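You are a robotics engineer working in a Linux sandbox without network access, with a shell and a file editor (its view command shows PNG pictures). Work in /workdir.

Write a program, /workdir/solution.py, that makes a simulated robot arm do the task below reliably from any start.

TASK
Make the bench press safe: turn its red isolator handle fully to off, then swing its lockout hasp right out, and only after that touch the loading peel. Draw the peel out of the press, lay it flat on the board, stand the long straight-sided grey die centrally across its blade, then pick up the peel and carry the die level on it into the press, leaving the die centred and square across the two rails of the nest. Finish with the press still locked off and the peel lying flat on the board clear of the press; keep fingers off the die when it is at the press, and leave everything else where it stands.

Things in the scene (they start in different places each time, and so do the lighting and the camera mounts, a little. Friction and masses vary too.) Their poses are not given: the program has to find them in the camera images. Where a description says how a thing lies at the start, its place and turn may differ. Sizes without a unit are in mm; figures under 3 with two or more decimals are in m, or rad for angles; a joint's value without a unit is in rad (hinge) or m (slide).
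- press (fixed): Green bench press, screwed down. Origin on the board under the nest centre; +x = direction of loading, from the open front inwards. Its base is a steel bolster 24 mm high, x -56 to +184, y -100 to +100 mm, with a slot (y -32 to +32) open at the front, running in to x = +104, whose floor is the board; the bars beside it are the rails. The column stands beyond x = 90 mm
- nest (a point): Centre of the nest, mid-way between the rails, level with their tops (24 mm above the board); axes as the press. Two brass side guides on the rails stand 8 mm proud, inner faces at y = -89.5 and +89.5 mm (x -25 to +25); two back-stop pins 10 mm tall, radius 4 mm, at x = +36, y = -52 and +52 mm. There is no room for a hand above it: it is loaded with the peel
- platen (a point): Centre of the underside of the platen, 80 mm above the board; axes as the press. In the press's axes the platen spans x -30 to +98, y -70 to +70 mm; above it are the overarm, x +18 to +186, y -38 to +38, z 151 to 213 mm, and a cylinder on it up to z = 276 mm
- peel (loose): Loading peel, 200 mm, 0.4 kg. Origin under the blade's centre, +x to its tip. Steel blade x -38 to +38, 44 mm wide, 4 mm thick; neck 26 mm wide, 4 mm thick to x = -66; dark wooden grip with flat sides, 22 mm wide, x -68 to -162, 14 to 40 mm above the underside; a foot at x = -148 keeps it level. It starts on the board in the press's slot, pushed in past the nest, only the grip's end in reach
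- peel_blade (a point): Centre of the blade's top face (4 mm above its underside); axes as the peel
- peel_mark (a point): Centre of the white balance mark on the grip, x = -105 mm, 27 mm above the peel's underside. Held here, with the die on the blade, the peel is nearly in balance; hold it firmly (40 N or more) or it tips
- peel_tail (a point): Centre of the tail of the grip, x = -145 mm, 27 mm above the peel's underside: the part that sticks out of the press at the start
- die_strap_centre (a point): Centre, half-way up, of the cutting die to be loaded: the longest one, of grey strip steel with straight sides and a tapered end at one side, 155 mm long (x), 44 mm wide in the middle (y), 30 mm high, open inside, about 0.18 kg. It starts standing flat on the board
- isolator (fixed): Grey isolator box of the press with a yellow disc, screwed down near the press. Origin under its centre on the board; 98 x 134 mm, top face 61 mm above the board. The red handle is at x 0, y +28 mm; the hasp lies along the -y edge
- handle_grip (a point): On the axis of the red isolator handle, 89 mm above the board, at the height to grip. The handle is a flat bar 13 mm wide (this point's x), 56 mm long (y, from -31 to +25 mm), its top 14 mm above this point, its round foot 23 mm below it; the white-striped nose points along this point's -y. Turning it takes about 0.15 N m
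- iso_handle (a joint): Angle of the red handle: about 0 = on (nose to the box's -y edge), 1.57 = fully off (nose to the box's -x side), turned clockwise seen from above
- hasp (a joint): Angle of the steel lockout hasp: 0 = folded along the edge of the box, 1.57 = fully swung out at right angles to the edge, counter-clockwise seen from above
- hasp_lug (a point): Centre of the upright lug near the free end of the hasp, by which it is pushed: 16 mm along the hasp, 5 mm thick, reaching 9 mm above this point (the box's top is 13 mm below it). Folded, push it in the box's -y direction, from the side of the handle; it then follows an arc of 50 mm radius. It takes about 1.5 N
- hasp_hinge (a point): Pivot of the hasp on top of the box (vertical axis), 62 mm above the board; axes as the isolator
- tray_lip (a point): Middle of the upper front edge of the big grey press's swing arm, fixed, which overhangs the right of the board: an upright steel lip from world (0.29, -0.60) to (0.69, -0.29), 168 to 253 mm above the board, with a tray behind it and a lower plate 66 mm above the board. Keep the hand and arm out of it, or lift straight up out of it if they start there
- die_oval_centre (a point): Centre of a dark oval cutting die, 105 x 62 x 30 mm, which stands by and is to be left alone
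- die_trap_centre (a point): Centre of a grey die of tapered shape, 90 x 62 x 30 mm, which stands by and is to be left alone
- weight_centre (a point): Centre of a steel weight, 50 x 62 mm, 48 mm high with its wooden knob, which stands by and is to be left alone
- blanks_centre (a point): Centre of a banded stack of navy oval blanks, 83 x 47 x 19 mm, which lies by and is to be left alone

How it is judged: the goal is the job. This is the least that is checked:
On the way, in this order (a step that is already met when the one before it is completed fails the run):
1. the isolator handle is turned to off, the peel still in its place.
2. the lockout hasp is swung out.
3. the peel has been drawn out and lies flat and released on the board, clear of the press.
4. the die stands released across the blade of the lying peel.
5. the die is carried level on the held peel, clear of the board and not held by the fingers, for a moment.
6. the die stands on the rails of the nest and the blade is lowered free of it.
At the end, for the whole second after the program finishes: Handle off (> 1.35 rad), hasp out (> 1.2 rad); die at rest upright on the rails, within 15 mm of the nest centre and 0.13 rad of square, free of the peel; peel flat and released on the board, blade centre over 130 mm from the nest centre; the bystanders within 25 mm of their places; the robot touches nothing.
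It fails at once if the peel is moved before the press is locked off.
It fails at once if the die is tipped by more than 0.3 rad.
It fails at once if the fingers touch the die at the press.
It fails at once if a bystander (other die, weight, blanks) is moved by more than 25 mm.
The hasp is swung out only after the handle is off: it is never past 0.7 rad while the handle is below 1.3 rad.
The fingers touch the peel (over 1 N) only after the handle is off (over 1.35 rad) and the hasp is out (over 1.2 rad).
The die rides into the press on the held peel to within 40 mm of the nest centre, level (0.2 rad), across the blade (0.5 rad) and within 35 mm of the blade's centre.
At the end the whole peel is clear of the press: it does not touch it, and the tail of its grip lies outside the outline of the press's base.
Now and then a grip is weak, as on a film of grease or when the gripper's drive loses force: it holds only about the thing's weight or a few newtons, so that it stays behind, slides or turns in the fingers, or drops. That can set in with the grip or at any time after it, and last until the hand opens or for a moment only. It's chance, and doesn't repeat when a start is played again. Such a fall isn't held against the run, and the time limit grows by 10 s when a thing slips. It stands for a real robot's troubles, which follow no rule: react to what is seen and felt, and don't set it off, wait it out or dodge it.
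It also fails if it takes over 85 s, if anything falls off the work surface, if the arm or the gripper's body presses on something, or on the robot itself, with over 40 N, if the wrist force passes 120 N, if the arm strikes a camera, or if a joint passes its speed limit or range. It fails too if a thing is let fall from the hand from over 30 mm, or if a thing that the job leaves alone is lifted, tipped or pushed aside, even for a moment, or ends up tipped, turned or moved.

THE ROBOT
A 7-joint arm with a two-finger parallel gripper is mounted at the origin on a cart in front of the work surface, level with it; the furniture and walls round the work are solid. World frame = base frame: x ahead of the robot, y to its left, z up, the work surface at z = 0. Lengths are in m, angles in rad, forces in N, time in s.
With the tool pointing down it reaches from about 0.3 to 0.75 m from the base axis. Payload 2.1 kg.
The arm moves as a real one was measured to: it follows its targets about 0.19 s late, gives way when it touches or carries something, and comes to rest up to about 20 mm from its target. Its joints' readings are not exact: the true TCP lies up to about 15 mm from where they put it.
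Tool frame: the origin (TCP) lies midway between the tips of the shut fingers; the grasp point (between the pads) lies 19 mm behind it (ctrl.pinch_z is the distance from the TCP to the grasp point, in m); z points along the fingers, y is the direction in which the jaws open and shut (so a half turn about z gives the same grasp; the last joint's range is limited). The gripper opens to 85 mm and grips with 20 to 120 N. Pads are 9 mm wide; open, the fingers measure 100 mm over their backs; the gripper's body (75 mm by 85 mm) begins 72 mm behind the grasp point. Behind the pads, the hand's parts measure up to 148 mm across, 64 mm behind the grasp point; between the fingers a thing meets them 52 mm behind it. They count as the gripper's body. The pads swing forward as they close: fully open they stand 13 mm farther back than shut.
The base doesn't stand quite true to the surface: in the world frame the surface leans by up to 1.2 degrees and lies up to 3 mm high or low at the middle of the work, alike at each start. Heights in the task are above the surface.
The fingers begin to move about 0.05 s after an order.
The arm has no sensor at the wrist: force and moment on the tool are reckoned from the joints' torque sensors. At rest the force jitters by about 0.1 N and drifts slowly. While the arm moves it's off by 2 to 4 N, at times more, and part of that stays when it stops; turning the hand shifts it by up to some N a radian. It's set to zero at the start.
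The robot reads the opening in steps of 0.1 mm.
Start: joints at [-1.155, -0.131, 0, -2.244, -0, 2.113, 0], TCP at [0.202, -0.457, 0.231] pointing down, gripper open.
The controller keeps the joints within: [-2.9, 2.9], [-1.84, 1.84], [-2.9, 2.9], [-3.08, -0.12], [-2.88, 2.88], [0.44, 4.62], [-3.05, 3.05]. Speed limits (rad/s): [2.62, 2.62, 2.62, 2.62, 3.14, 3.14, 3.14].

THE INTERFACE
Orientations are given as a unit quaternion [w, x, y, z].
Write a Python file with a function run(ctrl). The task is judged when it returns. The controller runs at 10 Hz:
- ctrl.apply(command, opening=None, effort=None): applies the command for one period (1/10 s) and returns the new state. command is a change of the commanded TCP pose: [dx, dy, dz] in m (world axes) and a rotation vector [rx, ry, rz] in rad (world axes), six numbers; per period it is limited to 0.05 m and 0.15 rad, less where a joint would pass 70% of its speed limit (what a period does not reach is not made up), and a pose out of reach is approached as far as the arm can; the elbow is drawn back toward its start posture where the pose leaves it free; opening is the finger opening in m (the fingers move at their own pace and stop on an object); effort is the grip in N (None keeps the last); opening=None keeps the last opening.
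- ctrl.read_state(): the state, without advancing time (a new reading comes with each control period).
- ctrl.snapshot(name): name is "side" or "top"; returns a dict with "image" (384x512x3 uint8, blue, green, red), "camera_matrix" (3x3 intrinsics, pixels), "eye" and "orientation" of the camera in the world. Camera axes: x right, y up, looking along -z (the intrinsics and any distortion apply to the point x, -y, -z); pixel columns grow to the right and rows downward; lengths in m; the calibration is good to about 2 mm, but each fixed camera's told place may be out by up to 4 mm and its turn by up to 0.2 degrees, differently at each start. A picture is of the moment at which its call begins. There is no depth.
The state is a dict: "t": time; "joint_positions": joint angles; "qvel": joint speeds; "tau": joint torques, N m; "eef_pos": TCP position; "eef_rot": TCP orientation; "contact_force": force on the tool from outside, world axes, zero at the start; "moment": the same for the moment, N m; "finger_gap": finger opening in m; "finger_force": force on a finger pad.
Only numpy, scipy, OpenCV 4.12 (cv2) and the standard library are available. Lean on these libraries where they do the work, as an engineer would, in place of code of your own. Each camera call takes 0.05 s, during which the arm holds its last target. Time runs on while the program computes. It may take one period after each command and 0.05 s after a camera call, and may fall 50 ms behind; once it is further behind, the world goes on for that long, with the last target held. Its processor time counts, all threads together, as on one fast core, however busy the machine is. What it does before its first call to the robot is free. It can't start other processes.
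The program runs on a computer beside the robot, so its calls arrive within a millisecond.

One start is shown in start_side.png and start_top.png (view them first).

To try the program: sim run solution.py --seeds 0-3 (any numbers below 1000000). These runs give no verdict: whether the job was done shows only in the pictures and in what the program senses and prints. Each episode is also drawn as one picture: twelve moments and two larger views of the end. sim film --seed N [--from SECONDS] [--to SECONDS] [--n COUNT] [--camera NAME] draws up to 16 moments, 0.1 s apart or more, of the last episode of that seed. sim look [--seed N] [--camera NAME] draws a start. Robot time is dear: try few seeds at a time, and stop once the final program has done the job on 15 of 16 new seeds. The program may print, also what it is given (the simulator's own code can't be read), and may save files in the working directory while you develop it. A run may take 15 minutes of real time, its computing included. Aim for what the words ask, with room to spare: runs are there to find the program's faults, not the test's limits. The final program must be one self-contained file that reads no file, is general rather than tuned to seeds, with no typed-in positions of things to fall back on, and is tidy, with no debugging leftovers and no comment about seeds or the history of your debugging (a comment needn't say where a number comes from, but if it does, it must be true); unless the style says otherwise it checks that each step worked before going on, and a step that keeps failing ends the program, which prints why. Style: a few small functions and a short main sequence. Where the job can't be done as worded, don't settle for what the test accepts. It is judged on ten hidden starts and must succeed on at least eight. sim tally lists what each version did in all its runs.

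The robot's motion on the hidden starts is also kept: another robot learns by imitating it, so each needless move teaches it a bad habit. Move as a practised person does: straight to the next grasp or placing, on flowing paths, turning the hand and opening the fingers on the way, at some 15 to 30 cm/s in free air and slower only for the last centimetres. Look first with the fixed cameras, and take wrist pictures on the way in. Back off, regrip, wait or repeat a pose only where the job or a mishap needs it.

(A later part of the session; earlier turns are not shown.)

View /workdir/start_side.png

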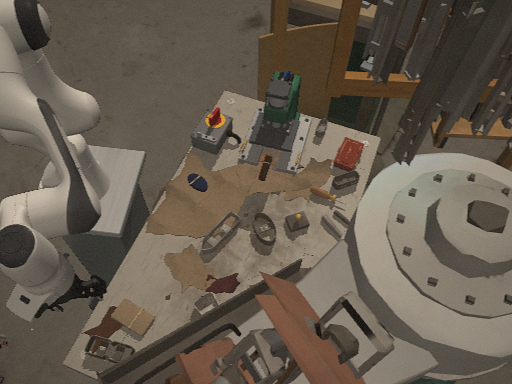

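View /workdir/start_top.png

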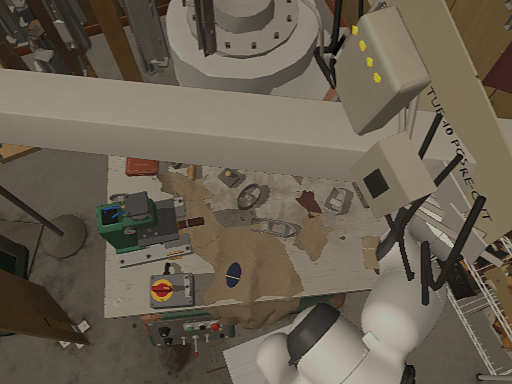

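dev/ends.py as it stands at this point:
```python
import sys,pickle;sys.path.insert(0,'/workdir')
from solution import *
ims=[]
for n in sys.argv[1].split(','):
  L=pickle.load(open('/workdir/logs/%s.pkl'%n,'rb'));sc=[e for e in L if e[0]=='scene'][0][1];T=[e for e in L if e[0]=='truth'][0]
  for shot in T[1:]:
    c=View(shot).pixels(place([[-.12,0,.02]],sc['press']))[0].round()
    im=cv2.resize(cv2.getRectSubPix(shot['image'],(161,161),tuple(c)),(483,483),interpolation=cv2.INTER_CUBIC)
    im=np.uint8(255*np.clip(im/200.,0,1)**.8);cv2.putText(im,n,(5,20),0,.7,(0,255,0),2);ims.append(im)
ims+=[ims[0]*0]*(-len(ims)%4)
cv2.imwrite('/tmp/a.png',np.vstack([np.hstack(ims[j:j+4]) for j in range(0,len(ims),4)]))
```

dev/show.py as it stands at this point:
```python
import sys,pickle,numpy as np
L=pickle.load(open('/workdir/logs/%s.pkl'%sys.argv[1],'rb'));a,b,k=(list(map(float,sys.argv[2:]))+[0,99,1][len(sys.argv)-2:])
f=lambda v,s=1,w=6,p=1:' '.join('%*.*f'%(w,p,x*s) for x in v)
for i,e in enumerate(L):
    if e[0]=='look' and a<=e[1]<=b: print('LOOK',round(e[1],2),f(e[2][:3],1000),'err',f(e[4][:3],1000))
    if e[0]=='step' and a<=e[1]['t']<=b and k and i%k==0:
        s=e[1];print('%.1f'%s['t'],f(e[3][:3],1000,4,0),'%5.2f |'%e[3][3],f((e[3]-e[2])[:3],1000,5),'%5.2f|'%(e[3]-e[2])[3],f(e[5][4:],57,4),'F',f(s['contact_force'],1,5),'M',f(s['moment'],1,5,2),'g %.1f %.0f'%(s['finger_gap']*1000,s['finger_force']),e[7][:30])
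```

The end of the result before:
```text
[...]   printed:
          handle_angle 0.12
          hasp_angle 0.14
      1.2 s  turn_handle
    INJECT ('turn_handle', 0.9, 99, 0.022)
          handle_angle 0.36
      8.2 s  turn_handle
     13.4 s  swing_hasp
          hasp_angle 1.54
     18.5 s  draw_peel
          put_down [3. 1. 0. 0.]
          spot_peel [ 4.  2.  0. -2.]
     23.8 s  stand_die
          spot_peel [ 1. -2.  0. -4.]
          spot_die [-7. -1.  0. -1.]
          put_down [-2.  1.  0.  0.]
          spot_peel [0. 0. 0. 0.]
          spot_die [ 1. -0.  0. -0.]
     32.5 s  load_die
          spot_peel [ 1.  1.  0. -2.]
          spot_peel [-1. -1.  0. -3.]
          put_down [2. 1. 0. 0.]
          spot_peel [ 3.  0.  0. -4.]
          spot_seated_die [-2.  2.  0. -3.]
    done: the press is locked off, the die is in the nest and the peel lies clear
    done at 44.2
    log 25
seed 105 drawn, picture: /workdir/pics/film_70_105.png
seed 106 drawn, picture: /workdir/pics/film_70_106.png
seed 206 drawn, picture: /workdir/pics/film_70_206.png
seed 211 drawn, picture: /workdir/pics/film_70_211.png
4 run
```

```bash
cd /workdir && python3 dev/ends.py 23,24,25,26; OMP_NUM_THREADS=1 python3 dev/t16.py | grep -E "^2[3-6] "; python3 dev/show.py 23 21.8 24 1; python3 dev/show.py 23 32.5 40.5 2; python3 dev/show.py 26 35.2 38 1; python3 dev/show.py 24 31.6 33.4 1
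```

View /tmp/a.png

```text
23 hand 0.46   8  -1   2 / 0.62   8  -1   1   blade 0.43  -1  12   2 / 0.50   1  11   4   gone 0.12   0  12  14 / 0.18  10   6  17
24 hand 0.69   2   0  -1 / 0.72   2   0   0   blade 0.76   1   1   1 / 0.78   1   1   2   gone 0.13  11   8  -3 / 0.19   6   0  16
25 hand 0.16  -2 -10  -1 / 0.62  -7  -1  -1   blade 0.19 -10   1  -2 / 0.60  -7  -1  -1   gone 0.11  10  10  -2 / 0.17  11  10   0
26 hand 0.33   8  -1   0 / 0.64   6   1   0   blade 0.36   8  -1   1 / 0.64   5   1   0   gone 0.11   5   9 -11 / 0.18   3  10  -9
23 again 0.34(0.27)  -7   3   6 / 0.38(0.41)  -6  10   6 / 0.46(0.36)  -8   3 -13
23 end   0.34(0.27)  -7   2   5 / 0.39(0.41)  -6  10   7 / 0.45(0.37)  -9   2 -13
24 end   0.60(0.18)  -2  -3  -4 / 0.61(0.21)  -2  -3  -6 / 0.66(0.26)  -2  -1  -5
25 end   0.29(0.04)  -6   4  -3 / 0.38(0.07)  -3   4  -1 / 0.41(0.09)  -4   2   2
26 again 0.20(0.20)  -7   7  10 / 0.32(0.31)  -6 -10   3 / 0.34(0.35)  13   8  11
26 end   0.50(0.05)  -4   1  -4 / 0.58(0.08)  -3   1  -4 / 0.55(0.15)  -4   2  -4
21.8  511 -202   28  0.68 |   0.5   2.4  22.1 -0.01| -0.1 -0.2 F  -3.3  -3.7   3.3 M -0.64  0.60  0.01 g 68.0 0 move<descend<pick_up<stand_die
21.9  510 -203   17  0.68 |  -0.6   2.0  10.8 -0.01| -0.1  0.0 F  -2.9  -3.7   0.6 M -0.39  0.38  0.04 g 68.0 0 move<descend<pick_up<stand_die
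22.0  509 -203    9  0.68 |  -1.7   1.8   2.7 -0.01| -0.1  0.2 F  -3.2  -3.0   1.8 M -0.46  0.52 -0.05 g 68.0 0 move<descend<pick_up<stand_die
22.1  509 -203    5  0.67 |  -2.1   1.7  -1.1 -0.01|  0.0  0.2 F  -3.0  -4.4   0.7 M -0.49  0.37  0.12 g 62.1 0 grip<pick_up<stand_die
22.2  510 -204    5  0.67 |  -1.1   1.2  -1.0 -0.01|  0.0  0.0 F  -1.7  -4.5   2.1 M -0.67  0.25  0.17 g 47.1 0 grip<pick_up<stand_die
22.3  512 -204    7  0.67 |   0.9   0.5   0.9 -0.01|  0.0 -0.3 F  -2.0  -4.8  -0.8 M -0.46  0.17  0.12 g 41.6 63 grip<pick_up<stand_die
22.4  512 -204    7  0.67 |   1.0   1.0   0.7 -0.01|  0.1 -0.3 F  -2.5  -4.4  -1.9 M -0.37  0.25  0.11 g 41.6 63 grip<pick_up<stand_die
22.5  512 -203    6  0.67 |   0.7   1.2 -18.5 -0.01|  0.3 -0.3 F  -3.3  -4.5  -2.4 M -0.32  0.31  0.07 g 41.6 63 move<<genexpr><follow<carry<st
22.6  512 -203    6  0.67 |   0.5   1.2 -37.3 -0.01|  0.3 -0.3 F  -3.5  -3.9  -2.4 M -0.33  0.36  0.03 g 41.6 63 move<<genexpr><follow<carry<st
22.7  513 -203    9  0.67 |   1.3   0.7 -53.6 -0.01|  0.3 -0.5 F  -2.2  -3.4  -2.2 M -0.37  0.28  0.08 g 41.6 63 move<<genexpr><follow<carry<st
22.8  514 -203   17  0.67 |   2.2   0.9 -45.3 -0.01|  0.3 -0.7 F  -3.1  -3.5  -3.8 M -0.19  0.20  0.00 g 44.4 1 move<<genexpr><follow<carry<st
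22.9  515 -203   32  0.68 |  -0.6   0.2  17.7  0.01|  0.4 -0.8 F  -4.0  -4.1  -0.9 M -0.22  0.26  0.02 g 44.5 0 move<descend<touch_down<put_do
23.0  517 -203   42  0.68 |   2.0   0.2  27.1  0.01|  0.3 -1.4 F  -2.7  -5.4   2.2 M -0.40  0.17  0.12 g 44.5 0 move<descend<touch_down<put_do
23.1  514 -201   37  0.68 |  -1.0   2.2  22.3  0.01|  0.5 -0.9 F  -1.4  -3.7   2.7 M -0.49  0.34  0.19 g 44.5 0 move<descend<touch_down<put_do
23.2  511 -199   29  0.68 |  -4.8   3.7  13.9  0.00|  0.7 -0.2 F  -5.7  -4.0  25.5 M -1.17  0.55  0.06 g 44.5 15 move<descend<touch_down<put_do
23.3  512 -201   28  0.68 |   7.0  -4.0  -0.5 -0.00|  0.4 -0.3 F  -3.2  -3.0   4.8 M -0.22  0.49  0.08 g 50.4 2 release<put_down<g<stand_die
23.4  510 -200   26  0.68 |   4.6  -2.6  -2.8 -0.00|  0.4 -0.0 F  -0.5  -4.6   2.0 M -0.56  0.21  0.33 g 65.0 0 release<put_down<g<stand_die
23.5  508 -199   25  0.68 |   3.5  -1.8 -21.9  0.00|  0.2  0.1 F  -1.2  -5.5   3.6 M -0.64  0.33  0.35 g 66.0 1 move<rise<put_down<g<stand_die
23.6  508 -199   25  0.68 |   3.1  -1.6 -39.8  0.00|  0.1  0.2 F  -1.3  -5.4   1.2 M -0.56  0.28  0.33 g 66.0 0 move<rise<put_down<g<stand_die
23.7  508 -198   28  0.68 |   3.2  -1.3 -37.1  0.00| -0.0  0.0 F  -2.3  -5.0   0.1 M -0.44  0.27  0.20 g 66.0 0 move<rise<put_down<g<stand_die
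23.8  509 -198   35  0.68 |   4.0  -1.1 -29.6  0.00| -0.1 -0.2 F  -2.3  -4.5  -0.1 M -0.37  0.26  0.14 g 66.0 0 move<rise<put_down<g<stand_die
23.9  509 -198   46  0.68 |   4.3  -0.9 -18.6  0.00| -0.1 -0.3 F  -2.9  -3.7  -1.9 M -0.12  0.14  0.01 g 66.0 0 move<rise<put_down<g<stand_die
LOOK 23.93  509.2 -197.9   46.4 err   -6.2   -0.8   -6.4
32.6  585  -62   48  1.74 |  -1.8   3.1  31.6  0.00|  0.5  1.1 F   0.1  -5.8   3.3 M -0.86 -0.08 -0.22 g 46.0 0 move<descend<pick_up<load_die
32.9  587  -61   27  1.74 |  -0.2   3.4  20.2  0.01|  0.6  0.9 F  -2.2  -5.4   0.8 M -0.61  0.16 -0.46 g 46.0 0 move<descend<pick_up<load_die
33.0  588  -63   10  1.74 |   0.9   2.1   3.1  0.00|  0.4  0.7 F  -0.4  -7.0   1.3 M -0.84 -0.02 -0.30 g 46.0 0 move<descend<pick_up<load_die
33.2  589  -64    7  1.74 |   2.3   0.7  -0.3  0.00|  0.2  0.4 F  -0.8  -7.0   1.9 M -0.81 -0.01 -0.35 g 25.1 0 grip<pick_up<load_die
33.5  590  -64    7  1.74 |   2.9   0.4   0.2  0.01|  0.0  0.3 F  -1.9  -5.4   2.2 M -0.53  0.21 -0.36 g 19.4 84 grip<pick_up<load_die
33.6  590  -64    8  1.74 |   3.1   0.4 -34.7  0.01| -0.1  0.3 F  -1.2  -4.7  -2.2 M -0.34  0.02 -0.36 g 19.4 84 move<<genexpr><follow<carry<lo
33.9  589  -65   13  1.74 |   1.9  -0.7 -29.5  0.01| -0.3  0.1 F  -1.2  -5.6  -5.5 M -0.88  0.03 -0.35 g 19.4 83 move<<genexpr><follow<carry<lo
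34.0  588  -68   28  1.74 |   1.3  -3.2 -14.4  0.00| -0.7 -0.3 F  -0.7  -4.7  -7.3 M -0.51  0.08 -0.26 g 19.4 83 move<<genexpr><follow<carry<lo
34.2  588  -68   38  1.74 | -17.3  -1.1  -4.6  0.20| -0.7 -0.4 F  -0.1  -5.3  -5.0 M -0.77 -0.03 -0.22 g 19.4 83 move<<genexpr><follow<carry<lo
34.5  590  -68   39  1.67 | -15.4  -1.3  -3.6  0.14| -0.4 -0.2 F  -1.8  -4.9  -6.9 M -0.70  0.18 -0.28 g 18.9 88 move<<genexpr><follow<carry<lo
LOOK 34.45  589.5  -68.3   38.6 err   -6.6   -3.0   -6.4
34.7  600  -67   42  1.57 |  -5.4 -23.6  -0.5  0.04| -0.3 -0.3 F  -2.0  -7.3  -6.8 M -0.84  0.16 -0.47 g 18.9 88 move<<genexpr><follow<carry<lo
34.9  603  -57   43  1.55 |  -3.2 -36.8   0.3  0.01| -0.2 -0.2 F  -1.9  -8.6  -4.8 M -1.20  0.12 -0.38 g 18.9 88 move<<genexpr><follow<carry<lo
35.1  603  -36   42  1.54 |  -3.0 -38.8  -0.1  0.01| -0.2 -0.0 F  -1.6  -6.4  -5.3 M -0.96  0.10 -0.25 g 18.9 88 move<<genexpr><follow<carry<lo
35.3  604  -11   42  1.54 |  -2.7 -37.2  -0.3  0.00| -0.3 -0.0 F  -2.1  -7.1  -5.2 M -0.96  0.16 -0.35 g 18.9 88 move<<genexpr><follow<carry<lo
35.5  604   11   42  1.53 |  -2.7 -37.8   0.1  0.00| -0.2 -0.0 F  -0.5  -7.5  -5.4 M -1.02  0.04 -0.17 g 18.9 88 move<<genexpr><follow<carry<lo
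35.7  605   31   43  1.53 |  -2.5 -41.0   1.0 -0.00| -0.1 -0.0 F  -1.4  -7.2  -6.2 M -0.98  0.13 -0.25 g 18.9 88 move<<genexpr><follow<carry<lo
35.9  606   54   43  1.53 |  -1.4 -29.7   1.0 -0.00| -0.0 -0.1 F  -0.1  -6.4  -4.2 M -0.98  0.01 -0.12 g 18.9 88 move<<genexpr><follow<carry<lo
36.1  607   76   43  1.53 |  -0.3  -7.3   0.9  0.00|  0.1 -0.1 F  -0.3  -6.0  -6.9 M -0.50  0.06 -0.13 g 18.9 88 move<<genexpr><follow<carry<lo
LOOK 36.2  607.6   82.7   43.0 err   -6.2   -5.5   -6.4
36.4  608   83   43  1.53 |   0.6  -1.1   5.8  0.00|  0.1 -0.1 F  -1.5  -6.8  -4.2 M -0.90  0.12 -0.28 g 18.9 88 move<<genexpr><follow<carry<lo
36.5  609   82   42  1.53 |   1.1  -1.3  14.5  0.00|  0.1 -0.0 F  -1.7  -7.2  -2.7 M -0.97  0.12 -0.27 g 18.9 88 move<<genexpr><follow<carry<lo
36.8  608   82   35  1.53 |   0.5  -1.5  18.0 -0.00|  0.0  0.5 F  -0.2  -5.4  -0.3 M -0.94 -0.06 -0.11 g 18.9 88 move<<genexpr><follow<carry<lo
37.0  607   82   26  1.53 |  -0.9  -1.8   8.7 -0.00|  0.0  0.9 F  -2.3  -6.4  -0.3 M -0.67  0.12 -0.28 g 18.9 88 move<<genexpr><follow<carry<lo
37.1  609   83   24  1.53 |   1.7  -1.0   7.2 -0.00|  0.2  0.5 F  -2.5  -5.3   0.7 M -0.31  0.23 -0.24 g 18.9 88 move<<genexpr><follow<carry<lo
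37.4  611   83   25  1.53 |   3.0  -0.2   7.4 -0.00|  0.2  0.2 F  -2.4  -5.9  -0.0 M -0.40  0.22 -0.26 g 18.9 88 move<<genexpr><follow<carry<lo
37.5  611   84   24  1.53 |   3.8   0.2   6.6 -0.00|  0.2  0.0 F  -4.0  -6.8   0.9 M -0.26  0.39 -0.43 g 18.9 88 move<<genexpr><follow<carry<lo
37.8  612   84   23  1.53 |   4.4   0.5   6.1 -0.00|  0.1 -0.1 F  -3.8  -7.3   1.5 M -0.15  0.40 -0.42 g 18.9 89 move<<genexpr><follow<carry<lo
38.0  612   84   23  1.53 |   3.9  17.7   5.4 -0.01|  0.2 -0.2 F  -3.5  -6.8   2.2 M -0.07  0.37 -0.37 g 18.9 89 move<<genexpr><follow<carry<la
38.1  612   82   20  1.52 |   2.0  50.1   3.2 -0.02|  0.3 -0.4 F  -2.0  -3.4   6.4 M  0.62  0.10 -0.29 g 18.9 89 move<<genexpr><follow<carry<la
38.4  612   64   18  1.52 |   1.3  65.9   0.6 -0.03|  0.1 -0.5 F  -1.9  -1.6   1.8 M  1.22  0.02 -0.30 g 18.9 89 move<<genexpr><follow<carry<la
38.5  613   22   16  1.53 |   2.6  59.5  -1.1 -0.02| -0.1 -0.3 F  -0.1  -3.8   3.0 M  0.81 -0.12 -0.13 g 18.9 89 move<<genexpr><follow<carry<la
38.8  613  -20   16  1.53 |  16.4  43.5  -1.3  0.05| -0.1 -0.3 F   0.0  -4.1   4.6 M  0.59 -0.21 -0.16 g 18.9 89 move<<genexpr><follow<carry<la
39.0  605  -49   16  1.51 |  15.8  27.1  -1.5  0.06|  0.1  0.1 F   0.3  -3.5   2.9 M  0.75 -0.23 -0.13 g 18.9 89 move<<genexpr><follow<carry<la
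39.1  593  -67   16  1.48 |   4.0   9.0  -1.1  0.03|  0.1  0.3 F   0.0  -4.4   1.8 M  0.60 -0.24 -0.09 g 18.9 89 move<<genexpr><follow<carry<la
39.4  588  -74   16  1.46 |  -1.7   2.6   3.4  0.01|  0.1  0.2 F   1.7  -3.7   2.5 M  0.61 -0.40  0.11 g 18.9 89 move<touch_down<put_down<g<lay
39.5  588  -74   16  1.46 |  -1.6   2.6   8.5  0.01|  0.1  0.1 F   0.5  -5.1   3.1 M  0.32 -0.11  0.10 g 18.9 89 move<touch_down<put_down<g<lay
39.8  588  -74   15  1.46 |  -1.4   2.4  13.4  0.01|  0.1  0.1 F  -0.5  -5.6   5.4 M  0.27  0.05  0.10 g 18.9 89 move<touch_down<put_down<g<lay
40.0  589  -75   12  1.46 |  -0.7   1.4  13.2  0.01|  0.0 -0.1 F  -2.7  -6.0   9.3 M  0.24  0.38 -0.03 g 18.9 89 move<touch_down<put_down<g<lay
40.1  587  -75    9  1.46 |  -1.6   0.6  -3.4 -0.00|  0.1  0.1 F   0.0  -6.0   2.2 M -0.87  0.03 -0.03 g 39.8 0 release<put_down<g<lay_peel_as
40.4  588  -75   10  1.46 |  -1.3   0.5 -37.8 -0.00|  0.0  0.0 F  -0.8  -5.9   1.5 M -0.72  0.11 -0.11 g 44.0 0 move<rise<put_down<g<lay_peel_
35.3  591  -36   41  1.50 |  -3.3 -38.9  -1.5 -0.00| -0.2  0.1 F   1.6  -2.5  -4.7 M -0.52 -0.21 -0.34 g 19.3 84 move<<genexpr><follow<carry<lo
35.4  591  -26   41  1.51 |  -3.7 -40.9  -1.6  0.01| -0.1  0.1 F   1.0  -1.7  -5.1 M -0.49 -0.11 -0.19 g 19.3 84 move<<genexpr><follow<carry<lo
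35.5  591  -14   41  1.52 |  -4.0 -40.0  -1.7  0.02|  0.0  0.1 F   1.4  -2.8  -4.0 M -0.32 -0.22 -0.20 g 21.9 7 move<<genexpr><follow<carry<lo
35.6  593   -0   42  1.52 |   0.8  -5.1   9.4  0.00|  0.1 -0.0 F   0.2  -2.6  -3.3 M -0.49 -0.02  0.17 g 22.0 4 move<descend<touch_down<put_do
35.7  593    9   43  1.53 |   1.2   4.2  18.2  0.01|  0.1 -0.1 F  -0.1  -0.5  -1.7 M -0.14  0.13 -0.04 g 22.0 1 move<descend<touch_down<put_do
35.8  593   11   42  1.53 |   0.9   6.6  26.0  0.01|  0.1 -0.0 F   2.0   0.5  -0.6 M -0.08 -0.22 -0.49 g 22.0 0 move<descend<touch_down<put_do
35.9  593   10   41  1.53 |   0.7   4.8  25.2  0.01|  0.1  0.1 F   2.1   0.4   1.0 M  0.17 -0.24 -0.43 g 22.0 0 move<descend<touch_down<put_do
36.0  593    7   39  1.52 |   0.4   2.4  22.6  0.01|  0.1  0.2 F   2.3   1.6   2.3 M  0.53 -0.30 -0.45 g 22.0 0 move<descend<touch_down<put_do
36.1  592    5   34  1.52 |   0.2   0.6  18.2  0.00|  0.1  0.3 F   1.4  -0.2   3.3 M  0.14 -0.15 -0.31 g 22.0 1 move<descend<touch_down<put_do
36.2  592    5   31  1.52 |   0.2  -0.1  14.7  0.00|  0.1  0.3 F  -0.8   0.7   6.9 M  0.58  0.40  0.02 g 22.0 3 move<descend<touch_down<put_do
36.3  592    4   30  1.52 |   0.2  -0.3  13.7 -0.00|  0.1  0.3 F  -0.5   0.4   7.6 M  0.54  0.45 -0.19 g 22.0 3 move<descend<touch_down<put_do
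36.4  592    4   30  1.52 |   0.2  -0.3  13.7 -0.00|  0.2  0.3 F  -0.5   0.8   8.5 M  0.60  0.54 -0.24 g 22.0 3 move<descend<touch_down<put_do
36.5  592    4   30  1.52 |   0.3  -0.3  13.5 -0.00|  0.2  0.3 F  -0.4   0.6   8.5 M  0.59  0.55 -0.35 g 22.0 3 move<descend<touch_down<put_do
36.6  592    4   28  1.51 |   0.3  -0.4  12.5 -0.00|  0.2  0.3 F  -1.3   1.1   8.9 M  0.52  0.75 -0.25 g 22.0 4 move<descend<touch_down<put_do
36.7  592    4   27  1.51 |   0.3  -0.5  10.9 -0.00|  0.2  0.3 F  -1.9   0.6  10.7 M  0.60  0.88 -0.28 g 22.0 4 move<descend<touch_down<put_do
36.8  593    4   26  1.51 |   0.4  -0.6  12.3 -0.00|  0.1  0.3 F  -1.4   0.4  11.5 M  0.44  0.88 -0.31 g 22.0 5 move<touch_down<put_down<g<loa
36.9  593    4   25  1.51 |   1.0  -0.7  14.0 -0.00|  0.1  0.2 F  -2.5  -0.1  11.8 M  0.38  1.03 -0.07 g 22.0 5 move<touch_down<put_down<g<loa
37.0  594    4   23  1.52 |   1.5  -0.8  15.1 -0.00|  0.0  0.1 F  -2.5   0.7  13.3 M  0.64  1.07 -0.15 g 22.0 5 move<touch_down<put_down<g<loa
37.1  594    4   21  1.52 |   1.9  -0.8  15.6 -0.00|  0.0 -0.0 F  -3.0  -0.2  14.8 M  0.66  1.22 -0.05 g 22.0 6 move<touch_down<put_down<g<loa
37.2  595    4   17  1.52 |  -0.1   0.1  -3.8 -0.00|  0.0 -0.1 F   2.1   0.0   4.2 M  0.66 -0.10 -0.46 g 28.0 0 release<put_down<g<load_die
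37.3  593    4   10  1.51 |  -1.5  -0.1 -11.1 -0.00|  0.0  0.1 F   2.0  -0.1   2.4 M  0.71 -0.04 -0.42 g 42.7 0 release<put_down<g<load_die
37.4  592    3    7  1.51 |  -2.5  -0.6 -28.1 -0.00|  0.0  0.3 F   1.6   0.1   1.8 M  0.55 -0.06 -0.43 g 44.0 0 move<rise<put_down<g<load_die
37.5  593    3    8  1.51 |  -1.7  -0.9 -41.8 -0.00|  0.0  0.2 F   1.8  -0.7   0.2 M  0.02 -0.20 -0.42 g 44.0 0 move<rise<put_down<g<load_die
37.6  595    3   13  1.51 |   0.5  -0.9 -52.3 -0.00|  0.1 -0.2 F   0.1   0.6  -0.2 M  0.22  0.09 -0.08 g 44.0 0 move<rise<put_down<g<load_die
37.7  598    3   23  1.51 |   3.2  -0.8 -42.5 -0.00|  0.0 -0.7 F  -0.1   0.0  -0.6 M -0.04  0.08  0.03 g 44.0 0 move<rise<put_down<g<load_die
37.8  599    3   37  1.51 |   4.0  -0.6 -28.1 -0.01| -0.0 -0.9 F   0.5  -0.5  -1.2 M -0.36 -0.08 -0.09 g 44.0 0 move<rise<put_down<g<load_die
37.9  598    3   52  1.51 |   3.7  -0.5 -13.0 -0.01| -0.1 -1.0 F   1.8  -1.8   0.6 M -0.34 -0.20 -0.34 g 44.0 0 move<rise<put_down<g<load_die
38.0  598    4   63  1.51 |   2.9  -0.3 -20.1 -0.01| -0.1 -1.0 F   1.2   0.2  -0.0 M -0.17 -0.16 -0.32 g 44.0 0 move<rise<look_again
31.7  569  -30    6  1.45 |  -3.1   0.4  -0.5  0.01|  0.1  0.2 F  -1.9  -6.3   2.0 M  1.04 -0.46 -0.46 g 40.0 0 grip<pick_up<load_die
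31.8  571  -30    7  1.46 |  -1.3  -0.1   0.4  0.01|  0.0 -0.0 F  -2.2  -6.9  -0.7 M  0.59 -0.50 -0.28 g 25.1 0 grip<pick_up<load_die
31.9  572  -30    8  1.46 |  -0.3  -0.4   1.2  0.01| -0.1 -0.1 F  -4.0  -6.3  -2.5 M  0.70 -0.32 -0.20 g 19.3 84 grip<pick_up<load_die
32.0  572  -30    8  1.46 |  -0.4  -0.4   1.1  0.01| -0.2 -0.1 F  -4.3  -5.8   0.8 M  0.72 -0.33 -0.09 g 19.3 84 grip<pick_up<load_die
32.1  572  -31    8  1.46 |  -0.4  -0.2 -17.1  0.01| -0.2 -0.1 F  -4.0  -6.0  -3.1 M  0.63 -0.44 -0.06 g 21.8 10 move<<genexpr><follow<carry<lo
32.2  572  -31    8  1.46 |  -0.0  -0.1  -0.1  0.00| -0.3 -0.1 F  -3.1  -5.0   0.1 M  0.57 -0.34 -0.08 g 27.9 0 release<carry<load_die
32.3  572  -31    9  1.46 |   0.2  -0.4   0.5  0.00| -0.3 -0.2 F  -3.2  -4.8  -0.1 M  0.46 -0.28 -0.05 g 42.6 0 release<carry<load_die
32.4  572  -31    8  1.46 |   0.2  -0.9   0.4  0.00| -0.4 -0.2 F  -3.9  -4.6  -0.6 M  0.41 -0.31  0.08 g 38.1 0 grip<carry<load_die
32.5  572  -32    8  1.46 |   0.2  -1.2   0.4  0.00| -0.5 -0.2 F  -7.1  -3.9   3.1 M  0.49  0.49  0.24 g 23.1 2 grip<carry<load_die
32.6  572  -32    9  1.46 |   0.3  -1.4   0.9  0.00| -0.5 -0.2 F  -3.0  -5.5   0.3 M  0.65 -0.65 -0.12 g 19.3 84 grip<carry<load_die
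32.7  572  -32    9  1.46 |   0.2  -1.4   0.8  0.00| -0.6 -0.2 F  -3.1  -5.3   0.4 M  0.74 -0.49 -0.16 g 19.3 84 grip<carry<load_die
32.8  572  -32    9  1.46 |   0.1  -1.4 -16.7  0.01| -0.6 -0.2 F  -3.2  -5.5  -0.5 M  0.68 -0.51 -0.15 g 19.3 84 move<<genexpr><follow<carry<lo
32.9  572  -32    9  1.46 |   0.1  -1.4 -33.9  0.01| -0.7 -0.2 F  -3.0  -5.8  -4.1 M  0.70 -0.46 -0.23 g 19.3 84 move<<genexpr><follow<carry<lo
33.0  572  -32   11  1.46 |   0.3  -1.5 -32.5  0.01| -0.7 -0.3 F  -3.0  -5.2  -6.1 M  0.41 -0.28 -0.11 g 19.3 83 move<<genexpr><follow<carry<lo
33.1  572  -33   14  1.46 |  -0.2  -2.1 -28.9  0.01| -0.7 -0.3 F  -2.6  -5.6  -7.1 M  0.28 -0.12 -0.27 g 19.3 83 move<<genexpr><follow<carry<lo
33.2  571  -33   21  1.45 |  -0.7  -2.6 -22.2  0.01| -0.7 -0.2 F  -1.9  -5.7  -7.3 M  0.19 -0.01 -0.40 g 19.3 83 move<<genexpr><follow<carry<lo
33.3  571  -33   30  1.45 |  -0.7  -2.8 -13.6  0.00| -0.6 -0.2 F  -3.2  -5.5  -7.4 M -0.01 -0.03 -0.13 g 19.3 83 move<<genexpr><follow<carry<lo
33.4  572  -33   36  1.44 | -21.1  -6.1  -6.6 -0.09| -0.6 -0.3 F  -2.9  -6.0  -5.4 M  0.31 -0.19 -0.25 g 19.3 83 move<<genexpr><follow<carry<lo
```

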